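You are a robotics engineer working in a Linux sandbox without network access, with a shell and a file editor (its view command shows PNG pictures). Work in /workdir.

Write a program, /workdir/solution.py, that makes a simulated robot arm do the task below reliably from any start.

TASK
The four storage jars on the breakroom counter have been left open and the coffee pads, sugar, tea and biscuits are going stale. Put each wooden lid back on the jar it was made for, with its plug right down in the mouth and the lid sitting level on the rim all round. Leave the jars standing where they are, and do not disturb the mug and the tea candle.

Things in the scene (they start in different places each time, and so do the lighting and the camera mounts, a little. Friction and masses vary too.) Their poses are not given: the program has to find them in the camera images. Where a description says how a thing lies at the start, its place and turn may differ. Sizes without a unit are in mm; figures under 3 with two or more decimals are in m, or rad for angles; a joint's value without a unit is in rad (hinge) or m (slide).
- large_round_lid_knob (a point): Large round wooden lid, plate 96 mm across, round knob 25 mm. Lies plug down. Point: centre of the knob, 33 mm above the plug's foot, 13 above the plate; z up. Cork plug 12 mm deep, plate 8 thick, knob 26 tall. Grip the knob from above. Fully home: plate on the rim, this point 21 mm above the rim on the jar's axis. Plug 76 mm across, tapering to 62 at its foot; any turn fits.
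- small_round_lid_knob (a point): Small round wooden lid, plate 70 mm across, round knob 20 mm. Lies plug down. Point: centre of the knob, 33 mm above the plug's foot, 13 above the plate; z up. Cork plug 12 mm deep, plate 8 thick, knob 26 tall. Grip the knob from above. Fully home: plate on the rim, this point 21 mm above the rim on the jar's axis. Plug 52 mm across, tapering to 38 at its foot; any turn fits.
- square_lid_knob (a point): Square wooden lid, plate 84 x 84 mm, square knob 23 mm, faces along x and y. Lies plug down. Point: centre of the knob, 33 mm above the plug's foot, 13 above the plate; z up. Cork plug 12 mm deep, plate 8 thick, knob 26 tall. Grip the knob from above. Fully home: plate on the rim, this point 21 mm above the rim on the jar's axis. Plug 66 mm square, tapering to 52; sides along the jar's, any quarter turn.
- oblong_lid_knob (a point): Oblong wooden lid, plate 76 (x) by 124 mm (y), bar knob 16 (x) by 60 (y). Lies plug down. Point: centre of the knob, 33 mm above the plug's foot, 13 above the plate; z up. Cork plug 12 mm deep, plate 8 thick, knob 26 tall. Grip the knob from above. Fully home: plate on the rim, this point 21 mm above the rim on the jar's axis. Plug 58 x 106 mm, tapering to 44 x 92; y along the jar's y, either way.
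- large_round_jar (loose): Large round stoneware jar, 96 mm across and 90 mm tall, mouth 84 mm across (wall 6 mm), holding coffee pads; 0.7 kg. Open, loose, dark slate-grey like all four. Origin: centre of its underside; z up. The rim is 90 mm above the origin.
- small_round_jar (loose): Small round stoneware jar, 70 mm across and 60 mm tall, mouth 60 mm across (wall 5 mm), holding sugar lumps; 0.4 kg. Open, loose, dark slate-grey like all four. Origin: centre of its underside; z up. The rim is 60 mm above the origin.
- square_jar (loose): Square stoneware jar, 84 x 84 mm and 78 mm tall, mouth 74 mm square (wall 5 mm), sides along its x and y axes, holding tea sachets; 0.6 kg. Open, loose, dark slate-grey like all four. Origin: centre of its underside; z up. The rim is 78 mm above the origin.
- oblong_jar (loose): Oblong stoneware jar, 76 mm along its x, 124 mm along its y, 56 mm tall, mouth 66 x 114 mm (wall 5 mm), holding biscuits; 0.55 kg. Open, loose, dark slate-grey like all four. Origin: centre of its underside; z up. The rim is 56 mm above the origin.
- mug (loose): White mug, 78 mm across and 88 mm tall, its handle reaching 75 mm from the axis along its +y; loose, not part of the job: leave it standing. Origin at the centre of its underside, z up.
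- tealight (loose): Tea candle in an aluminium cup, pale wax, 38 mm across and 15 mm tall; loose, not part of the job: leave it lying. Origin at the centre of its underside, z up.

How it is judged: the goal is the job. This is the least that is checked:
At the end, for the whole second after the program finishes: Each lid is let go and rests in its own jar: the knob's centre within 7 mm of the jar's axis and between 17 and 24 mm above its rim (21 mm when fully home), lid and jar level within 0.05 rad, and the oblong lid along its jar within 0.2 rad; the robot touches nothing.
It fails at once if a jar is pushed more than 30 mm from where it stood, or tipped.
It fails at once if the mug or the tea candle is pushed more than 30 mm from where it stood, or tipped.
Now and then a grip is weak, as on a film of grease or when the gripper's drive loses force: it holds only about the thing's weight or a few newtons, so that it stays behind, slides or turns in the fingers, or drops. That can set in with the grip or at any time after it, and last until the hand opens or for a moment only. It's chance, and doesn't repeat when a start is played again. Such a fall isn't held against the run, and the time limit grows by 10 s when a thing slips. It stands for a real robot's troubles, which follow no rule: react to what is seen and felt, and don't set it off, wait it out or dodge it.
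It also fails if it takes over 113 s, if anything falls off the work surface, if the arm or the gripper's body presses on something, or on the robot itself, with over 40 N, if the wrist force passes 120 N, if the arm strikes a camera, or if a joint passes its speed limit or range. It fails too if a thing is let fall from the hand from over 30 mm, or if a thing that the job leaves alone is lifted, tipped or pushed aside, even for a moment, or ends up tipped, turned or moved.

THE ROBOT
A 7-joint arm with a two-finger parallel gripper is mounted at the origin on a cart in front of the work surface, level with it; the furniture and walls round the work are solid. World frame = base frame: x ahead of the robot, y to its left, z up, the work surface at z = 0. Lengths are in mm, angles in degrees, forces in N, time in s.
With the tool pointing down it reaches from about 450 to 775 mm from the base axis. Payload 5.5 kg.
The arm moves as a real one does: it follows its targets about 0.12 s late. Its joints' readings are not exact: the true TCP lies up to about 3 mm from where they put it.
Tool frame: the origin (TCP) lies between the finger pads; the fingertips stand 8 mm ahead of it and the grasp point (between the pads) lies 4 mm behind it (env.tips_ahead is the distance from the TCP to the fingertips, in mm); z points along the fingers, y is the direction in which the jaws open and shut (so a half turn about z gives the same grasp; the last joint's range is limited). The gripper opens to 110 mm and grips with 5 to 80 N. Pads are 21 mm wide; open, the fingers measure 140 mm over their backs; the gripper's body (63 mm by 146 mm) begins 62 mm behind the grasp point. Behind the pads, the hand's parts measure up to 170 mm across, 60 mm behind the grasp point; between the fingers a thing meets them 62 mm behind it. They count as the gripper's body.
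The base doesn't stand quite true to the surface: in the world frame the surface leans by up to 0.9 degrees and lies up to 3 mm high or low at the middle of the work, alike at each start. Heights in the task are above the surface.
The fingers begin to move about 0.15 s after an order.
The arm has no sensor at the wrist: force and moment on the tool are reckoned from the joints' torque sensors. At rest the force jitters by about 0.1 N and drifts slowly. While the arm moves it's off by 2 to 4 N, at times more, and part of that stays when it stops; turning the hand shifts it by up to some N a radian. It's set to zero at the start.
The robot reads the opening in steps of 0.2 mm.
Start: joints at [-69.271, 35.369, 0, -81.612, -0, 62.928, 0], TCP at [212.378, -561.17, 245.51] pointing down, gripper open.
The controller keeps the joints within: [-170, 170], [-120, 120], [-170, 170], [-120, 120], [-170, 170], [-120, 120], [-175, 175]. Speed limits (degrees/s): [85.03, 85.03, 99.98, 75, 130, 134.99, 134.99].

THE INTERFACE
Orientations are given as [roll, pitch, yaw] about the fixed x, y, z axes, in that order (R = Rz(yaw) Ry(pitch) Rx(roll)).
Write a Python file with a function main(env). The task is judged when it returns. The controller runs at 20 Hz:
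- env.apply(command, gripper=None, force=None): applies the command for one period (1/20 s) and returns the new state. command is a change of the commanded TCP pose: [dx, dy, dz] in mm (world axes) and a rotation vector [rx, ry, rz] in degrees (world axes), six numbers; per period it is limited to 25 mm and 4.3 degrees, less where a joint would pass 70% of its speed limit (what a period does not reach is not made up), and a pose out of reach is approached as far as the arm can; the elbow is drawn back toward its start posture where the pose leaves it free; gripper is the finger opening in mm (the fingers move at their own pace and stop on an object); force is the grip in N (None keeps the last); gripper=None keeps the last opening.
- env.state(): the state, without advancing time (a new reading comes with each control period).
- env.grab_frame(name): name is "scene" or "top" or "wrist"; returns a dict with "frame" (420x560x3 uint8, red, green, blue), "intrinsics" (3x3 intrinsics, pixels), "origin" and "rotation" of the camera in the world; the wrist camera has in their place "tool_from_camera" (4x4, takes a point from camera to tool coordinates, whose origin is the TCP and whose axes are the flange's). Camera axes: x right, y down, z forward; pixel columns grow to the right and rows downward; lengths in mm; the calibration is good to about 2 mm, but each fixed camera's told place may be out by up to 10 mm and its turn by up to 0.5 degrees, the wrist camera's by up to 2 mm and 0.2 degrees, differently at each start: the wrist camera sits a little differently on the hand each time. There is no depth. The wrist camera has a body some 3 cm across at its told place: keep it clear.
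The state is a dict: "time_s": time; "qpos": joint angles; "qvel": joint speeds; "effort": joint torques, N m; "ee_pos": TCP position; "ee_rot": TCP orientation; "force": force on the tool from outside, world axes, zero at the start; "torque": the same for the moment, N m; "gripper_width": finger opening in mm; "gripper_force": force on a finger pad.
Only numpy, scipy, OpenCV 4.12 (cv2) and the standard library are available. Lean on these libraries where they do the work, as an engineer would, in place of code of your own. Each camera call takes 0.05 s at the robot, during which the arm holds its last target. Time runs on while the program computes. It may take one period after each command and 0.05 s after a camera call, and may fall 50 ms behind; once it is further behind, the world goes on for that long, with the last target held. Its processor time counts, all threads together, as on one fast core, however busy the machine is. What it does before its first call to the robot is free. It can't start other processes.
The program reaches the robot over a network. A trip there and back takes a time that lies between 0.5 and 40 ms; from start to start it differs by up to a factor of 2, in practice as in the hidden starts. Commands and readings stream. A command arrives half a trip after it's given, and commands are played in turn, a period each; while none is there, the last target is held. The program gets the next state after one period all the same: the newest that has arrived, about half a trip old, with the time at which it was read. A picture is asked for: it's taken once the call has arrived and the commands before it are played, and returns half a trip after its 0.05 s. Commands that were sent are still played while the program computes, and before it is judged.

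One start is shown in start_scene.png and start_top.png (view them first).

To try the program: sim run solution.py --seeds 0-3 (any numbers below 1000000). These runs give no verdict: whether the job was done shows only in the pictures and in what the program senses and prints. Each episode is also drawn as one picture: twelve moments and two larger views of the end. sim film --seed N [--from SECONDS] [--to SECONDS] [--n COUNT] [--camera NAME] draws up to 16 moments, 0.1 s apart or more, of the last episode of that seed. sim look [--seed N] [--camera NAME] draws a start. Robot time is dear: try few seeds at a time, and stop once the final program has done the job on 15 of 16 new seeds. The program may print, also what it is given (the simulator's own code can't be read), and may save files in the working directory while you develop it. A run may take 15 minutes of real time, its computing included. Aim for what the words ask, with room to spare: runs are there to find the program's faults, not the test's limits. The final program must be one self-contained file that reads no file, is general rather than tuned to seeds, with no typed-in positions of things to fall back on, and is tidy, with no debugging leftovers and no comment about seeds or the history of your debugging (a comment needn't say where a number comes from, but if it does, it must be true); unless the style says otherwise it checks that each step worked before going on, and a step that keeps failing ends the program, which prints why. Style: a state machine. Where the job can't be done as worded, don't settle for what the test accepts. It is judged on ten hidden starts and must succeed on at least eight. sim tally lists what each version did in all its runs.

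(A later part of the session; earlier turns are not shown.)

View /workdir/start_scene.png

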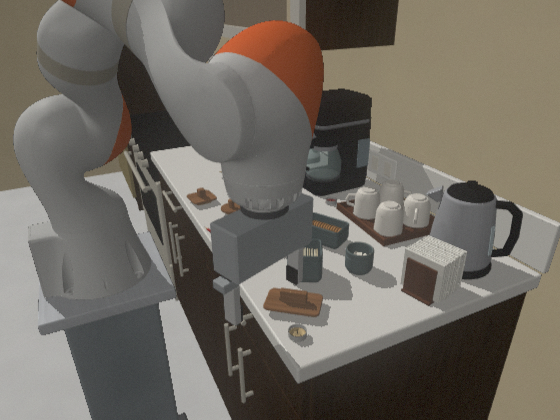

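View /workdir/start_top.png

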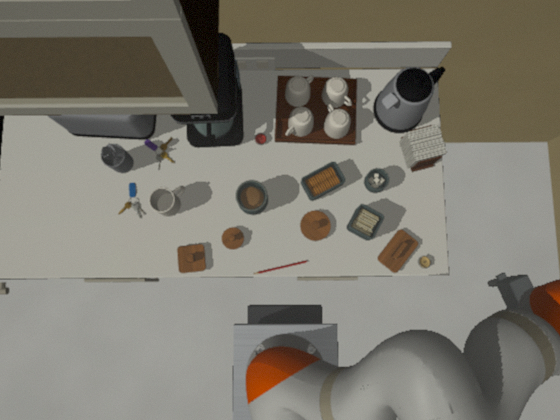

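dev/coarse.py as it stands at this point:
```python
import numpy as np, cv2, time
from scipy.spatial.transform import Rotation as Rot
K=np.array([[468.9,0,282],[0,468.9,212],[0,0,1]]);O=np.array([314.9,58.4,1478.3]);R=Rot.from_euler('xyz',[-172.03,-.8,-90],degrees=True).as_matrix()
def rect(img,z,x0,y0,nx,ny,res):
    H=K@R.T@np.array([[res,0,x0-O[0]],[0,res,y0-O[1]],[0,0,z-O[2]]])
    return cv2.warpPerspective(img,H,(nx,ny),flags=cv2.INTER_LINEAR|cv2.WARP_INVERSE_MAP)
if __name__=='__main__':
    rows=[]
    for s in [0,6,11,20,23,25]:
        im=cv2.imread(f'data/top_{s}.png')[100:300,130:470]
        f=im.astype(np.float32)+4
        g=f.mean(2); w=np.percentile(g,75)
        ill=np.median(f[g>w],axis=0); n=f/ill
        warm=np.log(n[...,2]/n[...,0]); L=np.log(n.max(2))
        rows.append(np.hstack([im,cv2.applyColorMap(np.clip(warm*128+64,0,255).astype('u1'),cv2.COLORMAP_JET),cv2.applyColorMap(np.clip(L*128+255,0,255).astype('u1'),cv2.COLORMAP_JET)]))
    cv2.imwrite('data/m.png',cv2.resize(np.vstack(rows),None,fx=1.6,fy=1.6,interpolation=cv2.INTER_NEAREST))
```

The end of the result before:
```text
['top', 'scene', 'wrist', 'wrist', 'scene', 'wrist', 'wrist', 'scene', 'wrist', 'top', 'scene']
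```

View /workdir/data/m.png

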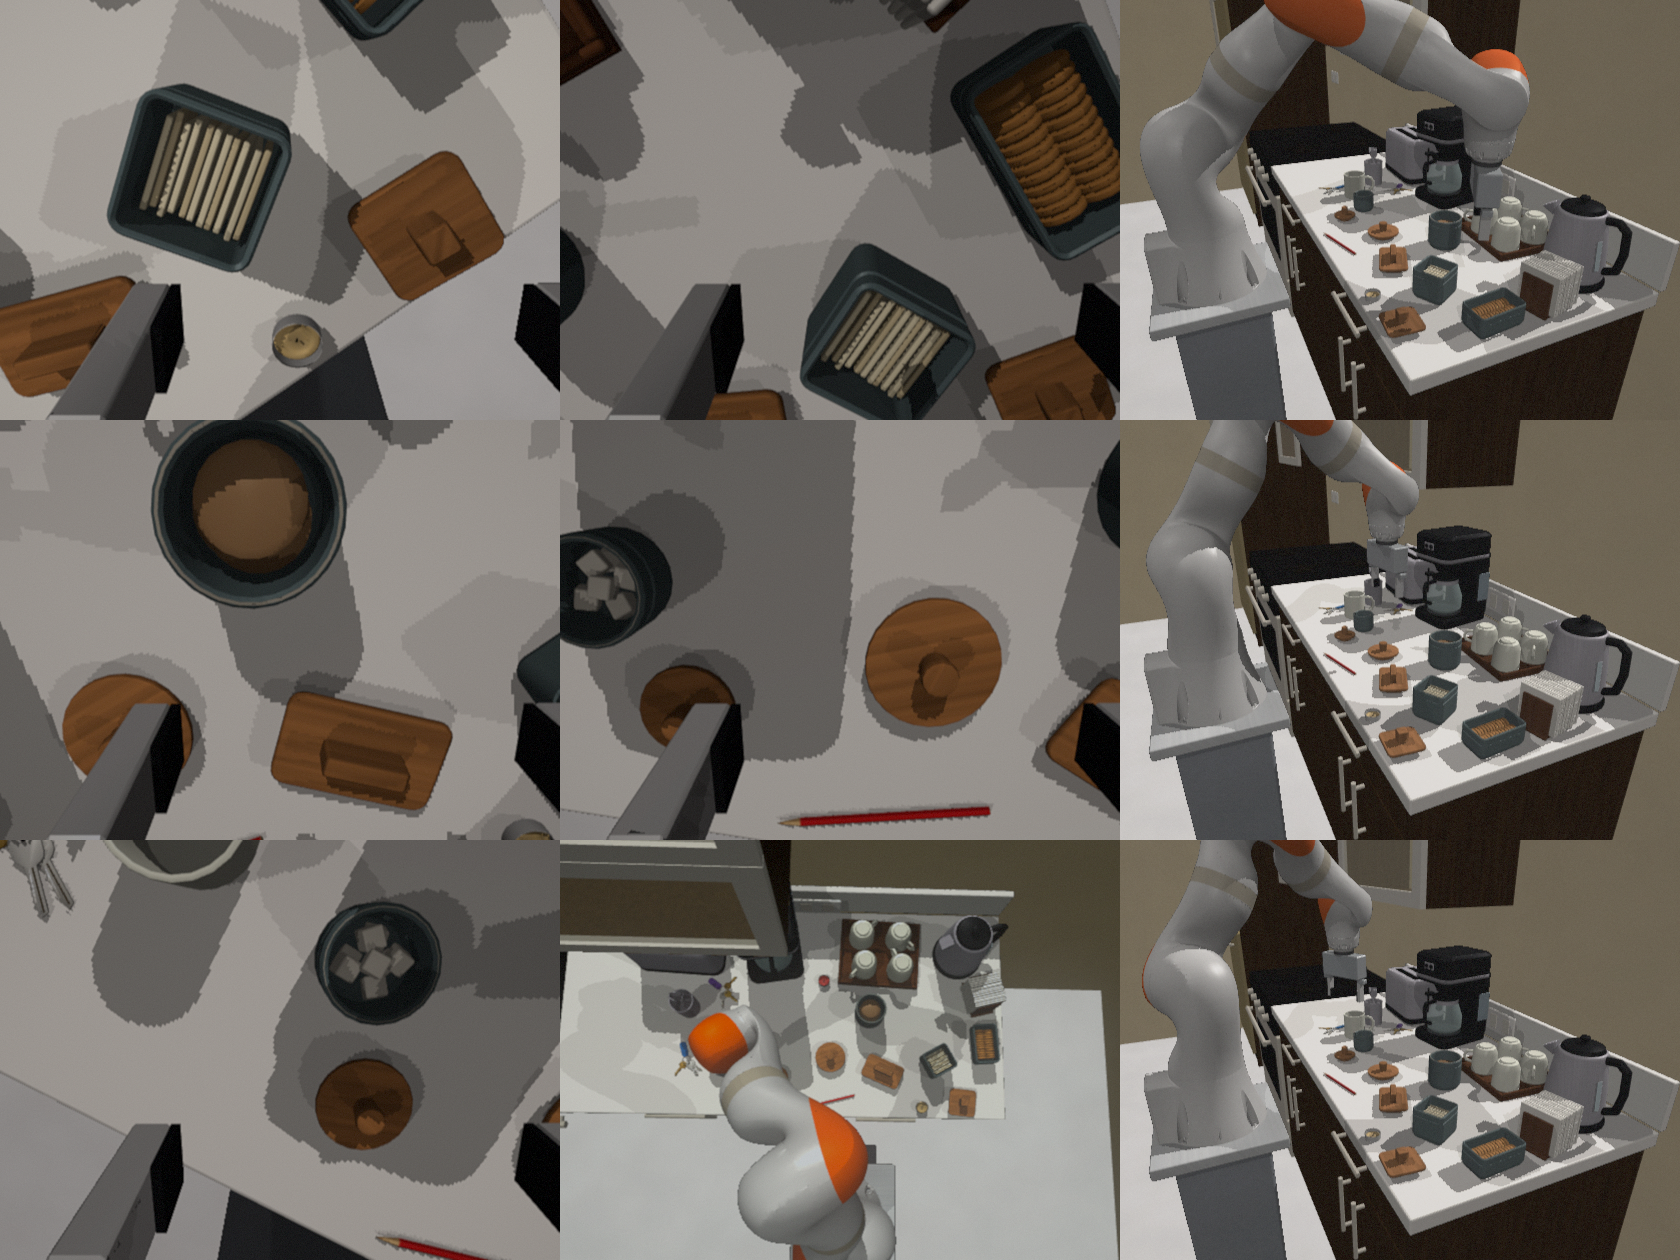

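```bash
cd /workdir; python3 - <<'E'
import pickle,cv2,numpy as np
out,log=pickle.load(open('data/p1_29270.pkl','rb'))
def c(i,x,y,w=250): return cv2.resize((255*(out[i][1]['frame'][y:y+w,x:x+w,::-1]/255.)**.55).astype('u1'),(750,750),interpolation=cv2.INTER_CUBIC)
cv2.imwrite('data/m.png',np.vstack([np.hstack([c(2,70,50),c(2,300,100)]),np.hstack([c(5,120,0),c(8,250,55,260)])]))
a=cv2.resize(out[10][1]['frame'][40:340,200:560,::-1],None,fx=3,fy=3,interpolation=cv2.INTER_CUBIC)
b=cv2.resize(out[0][1]['frame'][20:220,120:480,::-1],None,fx=3,fy=3,interpolation=cv2.INTER_CUBIC)
cv2.imwrite('data/m1.png',np.vstack([a,b]))
E
```

View /workdir/data/m.png

View /workdir/data/m1.png

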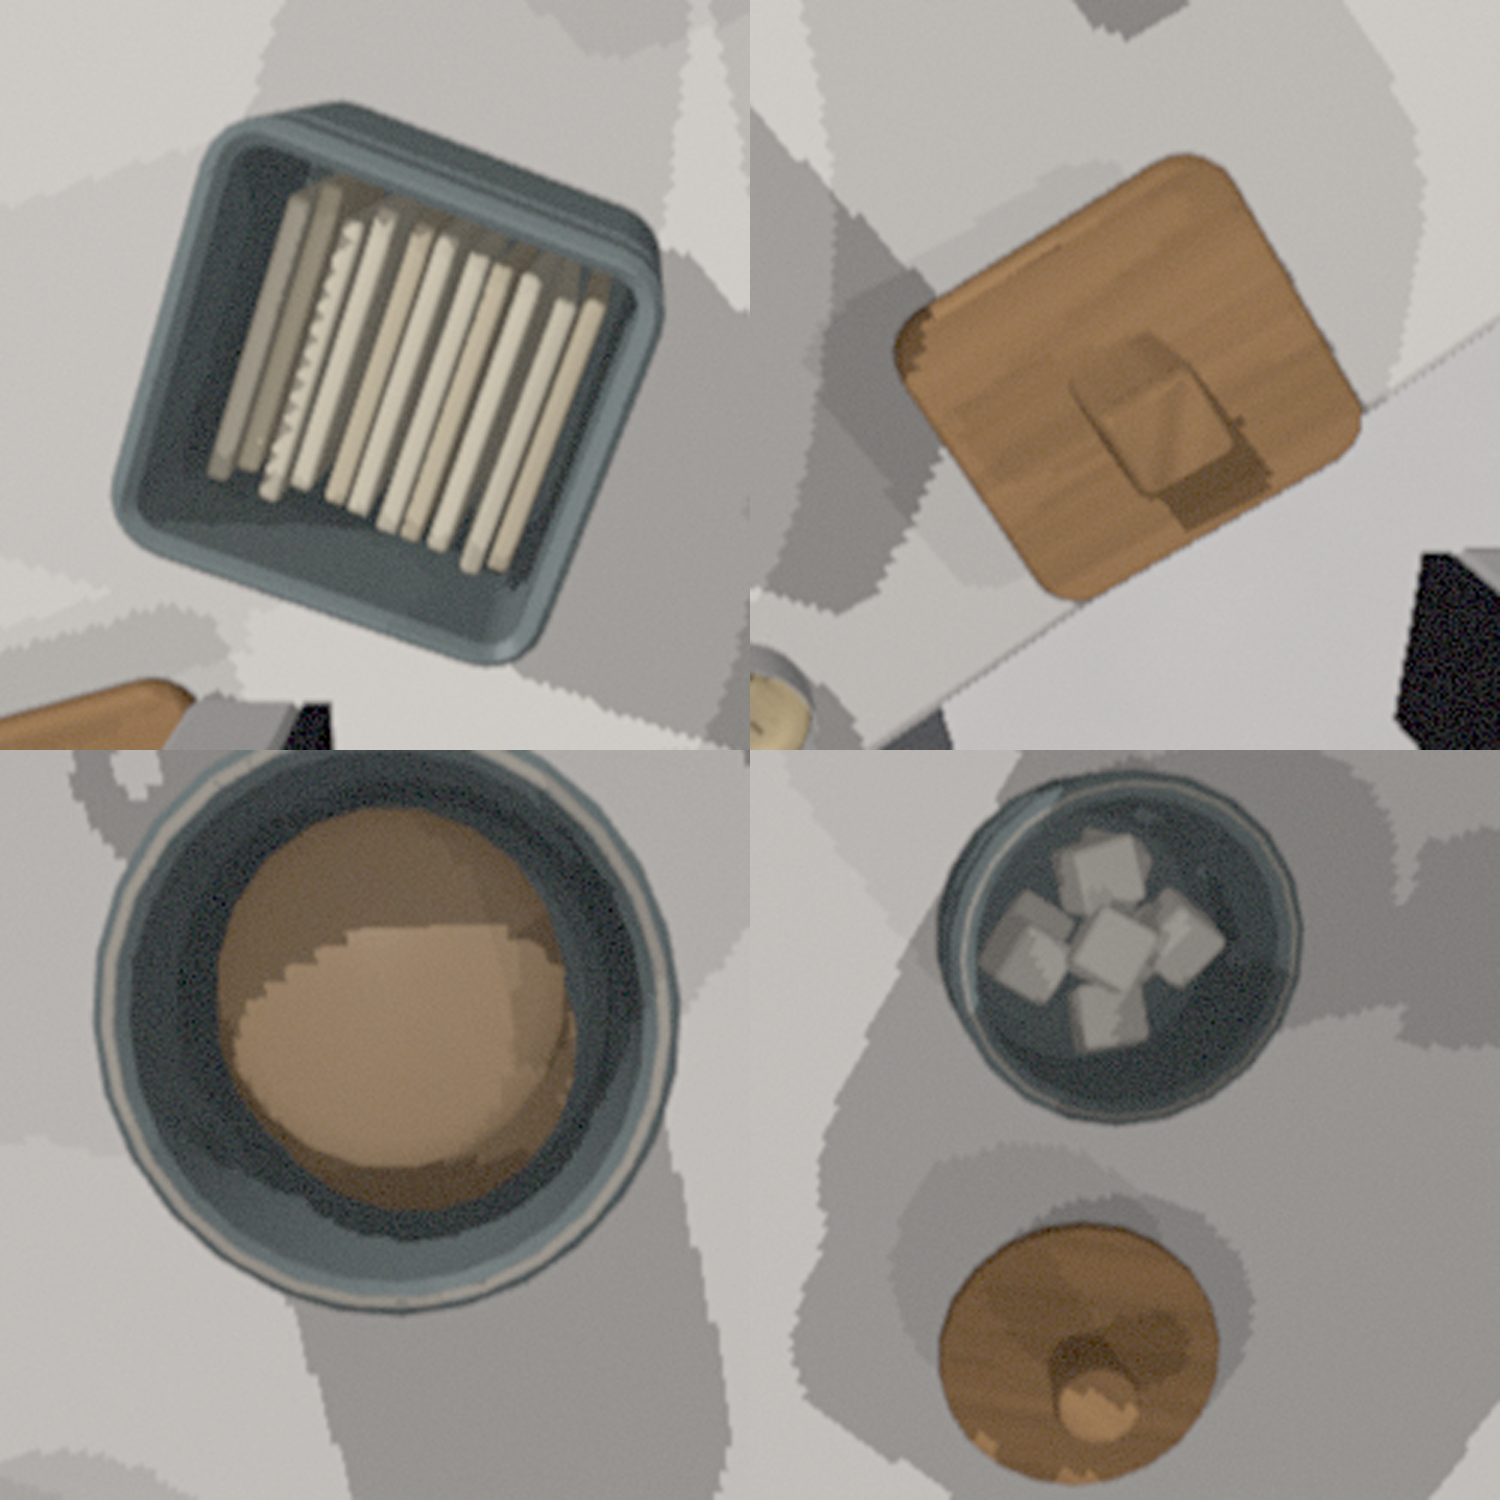

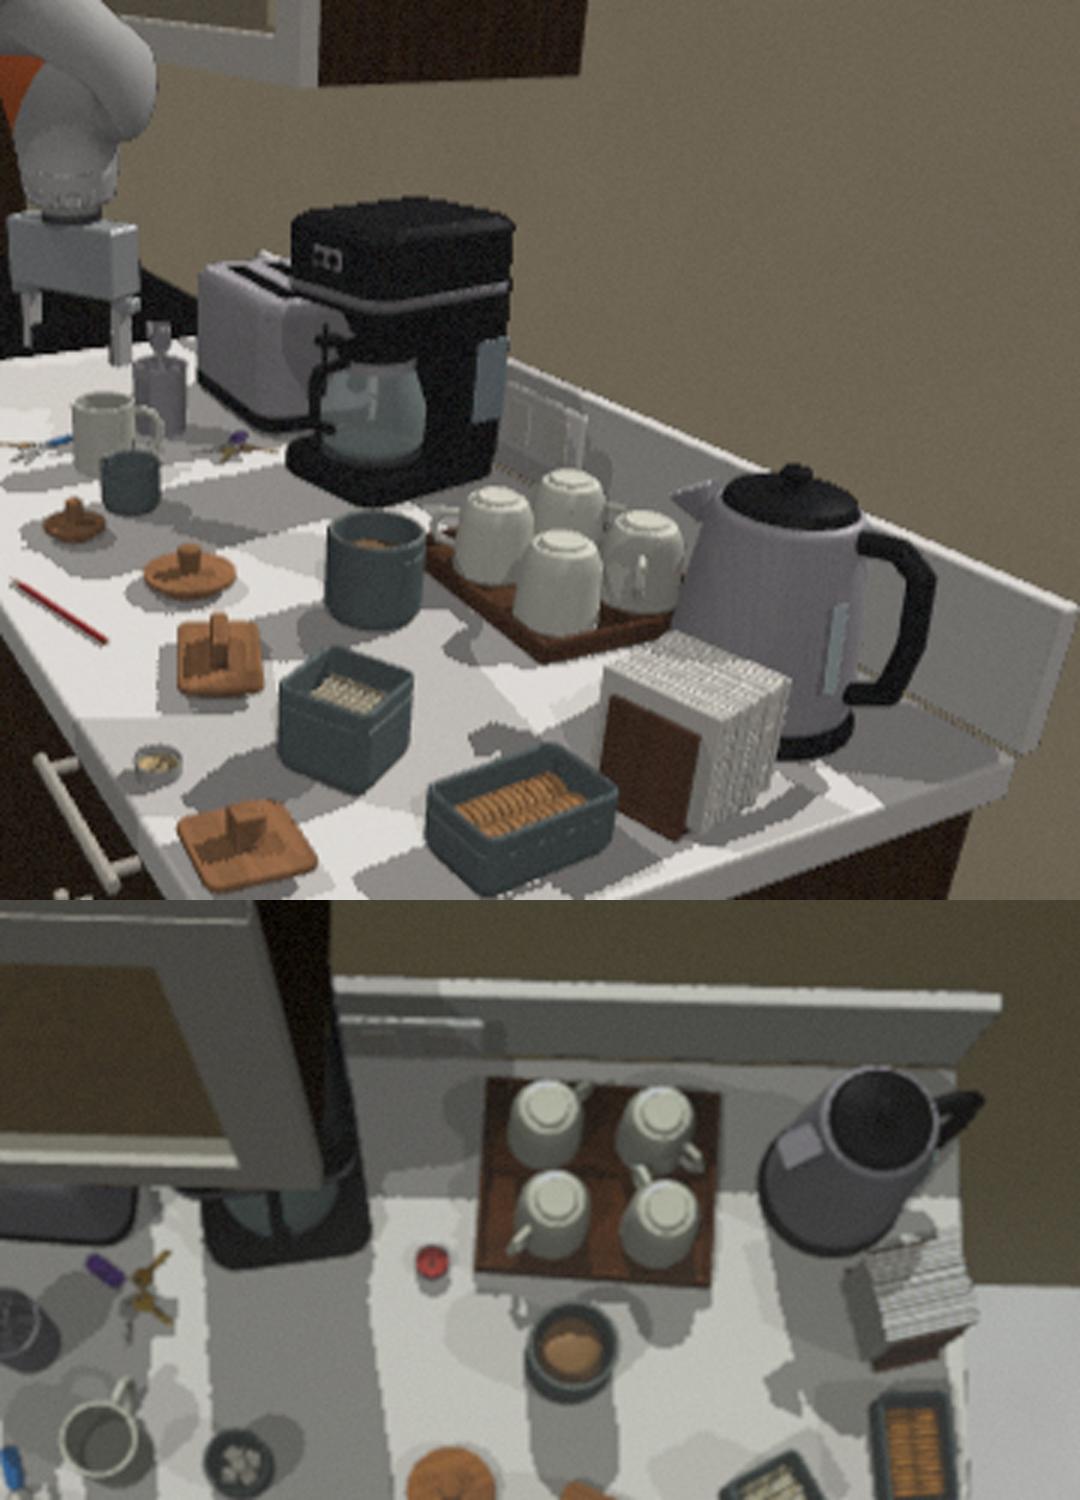

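```bash
cd /workdir; python3 - <<'E'
import pickle,cv2,numpy as np
from scipy.spatial.transform import Rotation as Rot
np.set_printoptions(precision=0,suppress=True)
out,log=pickle.load(open('data/p1_29270.pkl','rb'))
def ray(f,u,v):
    d=Rot.from_euler('xyz',f['rotation'],degrees=True).apply(np.linalg.solve(f['intrinsics'],[u,v,1])); return f['origin'],d/np.linalg.norm(d)
S=lambda u,v:ray(out[10][1],200+u/3,40+v/3); T=lambda u,v:ray(out[0][1],120+u/3,20+(v-900)/3)
def tri(a,b):
    t=np.linalg.lstsq(np.c_[a[1],-b[1]],b[0]-a[0],rcond=None)[0]; return a[0]+t[0]*a[1],b[0]+t[1]*b[1]
def onz(a,z): return a[0]+a[1]*(z-a[0][2])/a[1][2]
print('cabinet',tri(S(305,87),T(322,1188)))
print('napkin',tri(S(722,718),T(975,1315)),tri(S(604,668),T(880,1335)))
print('kettle',tri(S(795,467),T(885,1120)))
print('cup',tri(S(558,538),T(667,1208)))
print('coffee base',onz(T(365,1250),20),onz(T(220,1268),20),onz(S(370,505),0))
for z in(280,300,320,340):print(z,onz(S(372,245),z),onz(S(293,222),z))
print('handle',[onz(S(312,385),z) for z in (100,120,140)])
print(out[10][1]['origin'],out[0][1]['origin'],out[0][1]['rotation'],out[2][1]['tool_from_camera'].round(3).tolist(),out[2][1]['intrinsics'])
E
```

```text
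cabinet (array([661., 144., 469.]), array([645., 152., 465.]))
napkin (array([ 664., -491.,  104.]), array([ 658., -487.,  101.])) (array([ 641., -393.,   98.]), array([ 635., -390.,   95.]))
kettle (array([ 832., -372.,  223.]), array([ 817., -360.,  213.]))
cup (array([ 772., -175.,   87.]), array([ 766., -171.,   85.]))
coffee base [730. 144.  20.] [705. 298.  20.] [757. 134.   0.]
280 [804. 234. 280.] [781. 386. 280.]
300 [756. 157. 300.] [735. 301. 300.]
320 [709.  81. 320.] [689. 215. 320.]
340 [661.   4. 340.] [643. 129. 340.]
handle [array([760., 287., 100.]), array([731., 235., 120.]), array([702., 184., 140.])]
[   15. -1038.   612.] [ 293.   58. 1490.] [-172.   -2.  -89.] [[-0.0, 0.955, 0.297, -76.032], [-1.0, -0.001, 0.001, 24.708], [0.001, -0.297, 0.955, -127.529], [0.0, 0.0, 0.0, 1.0]] [[471.   0. 279.]
 [  0. 471. 212.]
 [  0.   0.   1.]]
```

```bash
cd /workdir; cat > dev/coarse.py <<'E'
import numpy as np, cv2, time,sys
from scipy.spatial.transform import Rotation as Rot
K=np.array([[468.9,0,282],[0,468.9,212],[0,0,1]]);O=np.array([314.9,58.4,1478.3]);R=Rot.from_euler('xyz',[-172.03,-.8,-90],degrees=True).as_matrix()
SH={'oblong':(38,62,10,56,180),'small':(35,35,35,60,0),'square':(42,42,10,78,90),'large':(48,48,48,90,0)}
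def rect(img,z,x0,y0,nx,ny,res):
    H=K@R.T@np.array([[res,0,x0-O[0]],[0,res,y0-O[1]],[0,0,z-O[2]]])
    return cv2.warpPerspective(img,H,(nx,ny),flags=cv2.INTER_LINEAR|cv2.WARP_INVERSE_MAP)
def sdf(s,x,y,yaw):
    c,n=np.cos(np.radians(yaw)),np.sin(np.radians(yaw))
    a=np.abs(c*x+n*y)-s[0]+s[2]; b=np.abs(-n*x+c*y)-s[1]+s[2]
    return np.hypot(np.maximum(a,0),np.maximum(b,0))+np.minimum(np.maximum(a,b),0)-s[2]
def feats(im):
    f=cv2.GaussianBlur(im.astype('f4'),(0,0),.7)+4
    roi=rect(f,0,330,-500,50,110,8).reshape(-1,3); g=roi.mean(1)
    n=np.log(f/np.median(roi[g>np.median(g)],axis=0))
    warm=n[...,0]-.5*(n[...,1]+n[...,2])
    wood=np.clip((warm-.12)/.15,0,1); slate=np.clip(-warm/.08,0,1)*np.clip((-n.mean(2)-.25)/.3,0,1)
    return wood,slate
def detect(im):
    wood,slate=feats(im); res=3; x0,y0,nx,ny=250,-650,190,420
    X,Y=np.meshgrid(x0+res*np.arange(nx),y0+res*np.arange(ny)); ok=np.hypot(X,Y)<790
    gx,gy=np.meshgrid(*[np.arange(-28,29)*res]*2); out={}
    for kind in('jar','lid'):
      for name in ['oblong','large','square','small']:
        s=SH[name]; z=s[3] if kind=='jar' else 18
        W,S=rect(wood,z,x0,y0,nx,ny,res),rect(slate,z,x0,y0,nx,ny,res); best=(-9,)
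        for yaw in np.arange(0,max(s[4],1),10):
            d=sdf(s,gx,gy,yaw); band=lambda a,b:((d>a)&(d<=b)).astype('f4')/((d>a)&(d<=b)).sum()
            if kind=='jar':
                sc=cv2.filter2D(S,-1,band(-7,-1)-.5*band(4,12)-.5*band(-99,-16))
                sc+=cv2.filter2D(W,-1,band(-99,-16)*(.3 if name in('oblong','large') else -.3))
            else: sc=cv2.filter2D(W,-1,.5*band(-8,-1)+.5*band(-99,-8)-band(2,9))-cv2.filter2D(S,-1,band(2,9))
            sc[~ok]=-9; _,m,_,(i,j)=cv2.minMaxLoc(sc)
            if m>best[0]: best=(m,X[j,i],Y[j,i],yaw,z,sc)
        out[kind,name]=best[:5]+(best[5][np.hypot(X-best[1],Y-best[2])>40].max(),)
        ok&=sdf(s,X-best[1],Y-best[2],best[3])>20
    return out
if __name__=='__main__':
    ims=[];P=[]
    for s in range(36):
        im=cv2.imread(f'data/top_{s}.png'); t=time.time(); o=detect(im[...,::-1])
        print(s,'%.2f'%(time.time()-t),' '.join('%.2f/%.2f'%(v[0],v[5]) for v in o.values()))
        for (k,n),v in o.items():
            P.append((k,n,int(v[1]),int(v[2]),s))
            p=K@R.T@(np.array([v[1],v[2],v[4]])-O); cv2.putText(im,n[:2] if k=='lid' else n[:2].upper(),(int(p[0]/p[2])-8,int(p[1]/p[2])+4),0,.4,(255,0,255) if k=='jar' else (255,0,0))
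        ims.append(im[130:290,150:460])
    cv2.imwrite('data/m.png',cv2.resize(np.vstack([np.hstack(ims[i*4:i*4+4]) for i in range(9)]),None,fx=1.3,fy=1.3))
    print(sorted([p for p in P if p[3]>0],key=lambda p:-p[2])[:25])
    for k in('jar','lid'):
        a=np.array([p[2:4] for p in P if p[0]==k]); print(k,a.min(0),a.max(0),np.hypot(*a.T).min(),np.hypot(*a.T).max())
E
python3 dev/coarse.py
```

View /workdir/data/m.png

```text
0 2.23 1.15/0.45 1.10/0.75 0.91/0.24 0.89/0.31 0.90/0.48 0.97/0.73 0.94/0.47 0.96/0.44
1 1.82 1.07/0.47 1.17/0.67 0.83/0.37 0.91/0.28 0.97/0.47 0.97/0.76 0.93/0.47 0.97/0.44
2 1.91 0.92/0.37 0.76/0.67 0.78/0.24 0.82/0.23 0.94/0.47 0.97/0.75 0.94/0.47 0.97/0.44
3 2.15 1.08/0.51 1.12/0.71 0.89/0.27 0.81/0.30 0.91/0.48 0.94/0.72 0.96/0.44 0.93/0.44
4 1.84 1.09/0.45 1.01/0.80 0.90/0.28 0.80/0.28 0.92/0.48 0.97/0.75 0.93/0.48 0.97/0.45
5 1.91 0.97/0.39 0.89/0.37 0.63/0.19 0.55/0.21 0.92/0.47 0.96/0.75 0.96/0.46 0.96/0.45
6 1.99 0.86/0.35 0.71/0.45 0.72/0.20 0.66/0.21 0.89/0.47 0.94/0.72 0.94/0.46 0.95/0.44
7 2.15 1.02/0.47 1.05/0.73 0.88/0.24 0.85/0.23 0.90/0.47 0.98/0.73 0.95/0.48 0.96/0.46
8 1.86 0.56/0.35 0.70/0.30 0.45/0.15 0.27/0.22 0.95/0.47 0.96/0.77 0.97/0.48 0.97/0.41
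9 1.93 1.14/0.51 1.01/0.58 0.88/0.23 0.80/0.22 0.95/0.56 0.96/0.76 0.95/0.47 0.96/0.45
10 1.81 0.98/0.44 1.08/0.57 0.85/0.22 0.76/0.22 0.93/0.48 0.91/0.74 0.90/0.44 0.92/0.40
11 2.10 1.05/0.42 1.17/0.83 0.86/0.23 0.90/0.22 0.94/0.47 0.96/0.74 0.93/0.48 0.97/0.44
12 1.98 0.94/0.41 0.99/0.65 0.86/0.21 0.85/0.28 0.91/0.54 0.94/0.74 0.94/0.46 0.96/0.44
13 1.91 0.96/0.34 0.82/0.62 0.76/0.21 0.68/0.22 0.96/0.47 0.95/0.75 0.95/0.47 0.96/0.44
14 2.00 1.20/0.45 1.16/0.76 0.80/0.27 0.86/0.25 0.91/0.54 0.97/0.74 0.96/0.47 0.95/0.44
15 1.94 0.78/0.29 0.56/0.43 0.64/0.19 0.59/0.18 0.89/0.47 0.94/0.73 0.93/0.47 0.96/0.44
16 1.94 1.12/0.45 0.95/0.55 0.85/0.21 0.79/0.22 0.90/0.54 0.96/0.74 0.97/0.47 0.97/0.46
17 2.12 0.50/0.29 0.38/0.30 0.26/0.15 0.22/0.21 0.91/0.53 0.98/0.75 0.97/0.48 0.95/0.46
18 1.96 0.96/0.44 1.11/0.68 0.91/0.27 0.85/0.22 0.92/0.47 0.93/0.73 0.92/0.46 0.96/0.43
19 1.84 0.98/0.38 0.96/0.30 0.39/0.15 0.55/0.24 0.89/0.46 0.92/0.74 0.95/0.45 0.95/0.44
20 1.86 0.99/0.35 0.72/0.57 0.23/0.22 0.61/0.22 0.95/0.47 0.94/0.76 0.93/0.39 0.85/0.43
21 1.88 0.81/0.34 0.62/0.33 0.55/0.15 0.83/0.21 0.93/0.47 0.96/0.75 0.93/0.47 0.98/0.41
22 1.83 0.99/0.39 0.82/0.54 0.78/0.23 0.75/0.29 0.91/0.48 0.95/0.75 0.95/0.47 0.96/0.45
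23 2.05 1.13/0.46 1.17/0.76 0.86/0.24 0.86/0.29 0.94/0.46 0.94/0.73 0.93/0.45 0.95/0.44
24 1.92 1.03/0.43 1.08/0.63 0.91/0.23 0.84/0.22 0.96/0.47 0.96/0.74 0.96/0.49 0.96/0.44
25 1.84 1.09/0.43 0.86/0.52 0.79/0.27 0.76/0.24 0.89/0.49 0.94/0.74 0.89/0.41 0.87/0.42
26 1.96 0.97/0.38 1.01/0.63 0.85/0.22 0.79/0.23 0.93/0.47 0.95/0.74 0.93/0.45 0.94/0.41
27 1.89 1.06/0.43 1.03/0.70 0.86/0.27 0.79/0.22 0.92/0.47 0.96/0.75 0.93/0.47 0.96/0.45
28 1.86 1.12/0.44 1.18/0.69 0.84/0.23 0.85/0.29 0.94/0.47 0.97/0.75 0.92/0.47 0.97/0.33
29 2.07 1.01/0.45 1.08/0.70 0.84/0.25 0.87/0.22 0.94/0.47 0.94/0.73 0.94/0.46 0.95/0.45
30 1.81 0.95/0.41 1.00/0.73 0.86/0.25 0.87/0.22 0.95/0.46 0.95/0.75 0.92/0.47 0.95/0.44
31 1.98 0.93/0.38 0.87/0.56 0.76/0.22 0.64/0.24 0.91/0.47 0.95/0.73 0.94/0.46 0.96/0.45
32 2.00 1.12/0.43 1.12/0.68 0.89/0.25 0.86/0.27 0.95/0.45 0.96/0.74 0.96/0.47 0.96/0.46
33 2.28 1.14/0.50 1.09/0.73 0.93/0.24 0.83/0.34 0.91/0.47 0.97/0.74 0.92/0.48 0.96/0.30
34 2.00 0.57/0.29 0.31/0.30 0.27/0.15 0.21/0.21 0.94/0.48 0.98/0.74 0.94/0.48 0.97/0.43
35 1.73 0.51/0.30 0.41/0.30 0.42/0.15 0.38/0.21 0.94/0.48 0.96/0.76 0.94/0.46 0.96/0.46
[('jar', 'oblong', 658, 166, 7), ('jar', 'square', 655, 91, 28), ('jar', 'oblong', 649, 37, 27), ('jar', 'square', 643, 88, 0), ('jar', 'large', 643, 28, 9), ('jar', 'small', 643, 67, 19), ('jar', 'large', 631, 130, 20), ('jar', 'large', 625, 7, 15), ('jar', 'oblong', 622, 13, 12), ('jar', 'large', 622, 1, 30), ('jar', 'small', 616, 52, 7), ('jar', 'small', 616, 40, 13), ('jar', 'large', 613, 79, 35), ('jar', 'oblong', 610, 214, 13), ('jar', 'small', 607, 64, 24), ('jar', 'small', 601, 163, 18), ('jar', 'small', 598, 175, 27), ('jar', 'small', 598, 88, 32), ('jar', 'oblong', 598, 265, 34), ('jar', 'oblong', 595, 232, 6), ('jar', 'small', 595, 85, 10), ('jar', 'small', 595, 229, 12), ('jar', 'small', 595, 301, 23), ('jar', 'large', 592, 247, 17), ('jar', 'small', 586, 301, 8)]
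jar [ 400 -431] [661 475] 442.16399672519697 714.2387555992743
lid [ 358 -356] [592 358] 418.37423438830456 665.6072415471455
```

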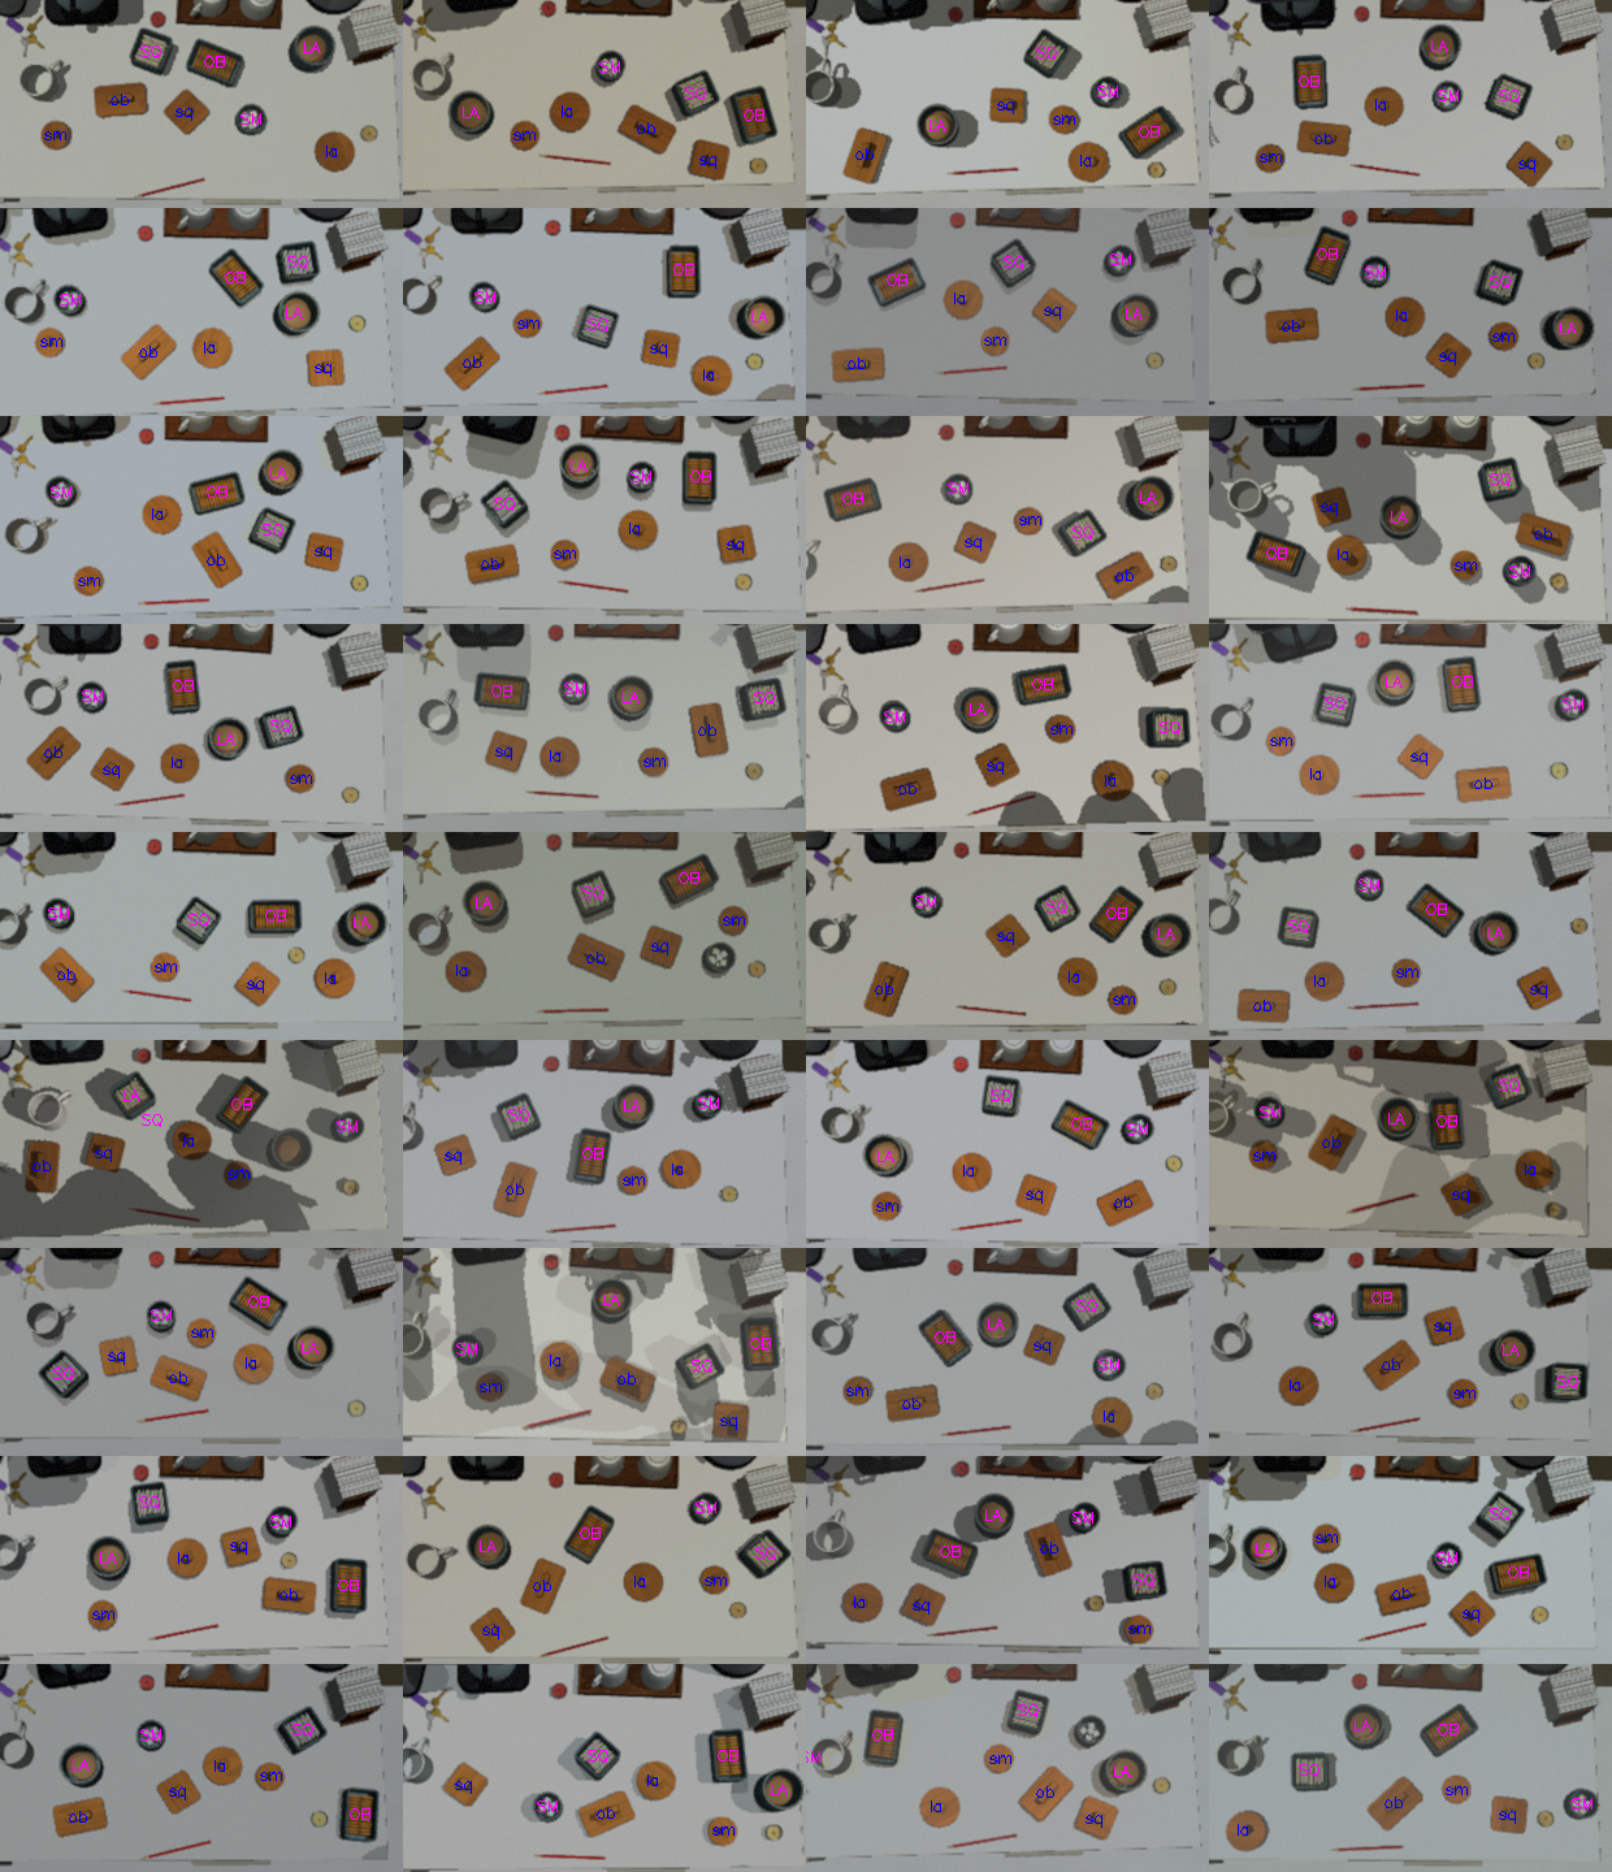

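```bash
cd /workdir; python3 - <<'E'
import pickle,cv2,numpy as np
from scipy.spatial.transform import Rotation as Rot
out,log=pickle.load(open('data/p1_29270.pkl','rb'))
ims=[]
for i in (1,4,7,9):
    n,f,s=out[i]; im=cv2.resize(f['frame'][...,::-1],None,fx=2,fy=2,interpolation=cv2.INTER_CUBIC); R=Rot.from_euler('xyz',f['rotation'],degrees=True)
    def pr(p):
        c=R.inv().apply(np.array(p)-f['origin']); q=f['intrinsics']@c; return tuple((2*q[:2]/q[2]).astype(int).tolist()),2*f['intrinsics'][0,0]/c[2]
    c,k=pr(s['ee_pos']+[0,0,275.5]); 
    for r in (80,100): cv2.circle(im,c,int(r*k),(0,255,0))
    cv2.circle(im,pr(s['ee_pos'])[0],3,(0,255,0))
    cv2.line(im,pr([650,148,465])[0],pr([650,800,465])[0],(0,255,255));cv2.line(im,pr([650,148,465])[0],pr([950,148,465])[0],(0,255,255));cv2.line(im,pr([650,148,465])[0],pr([650,148,900])[0],(0,255,255))
    ims.append(im[:600,100:1000])
cv2.imwrite('data/m.png',np.vstack([np.hstack(ims[:2]),np.hstack(ims[2:])]))
E
```

View /workdir/data/m.png

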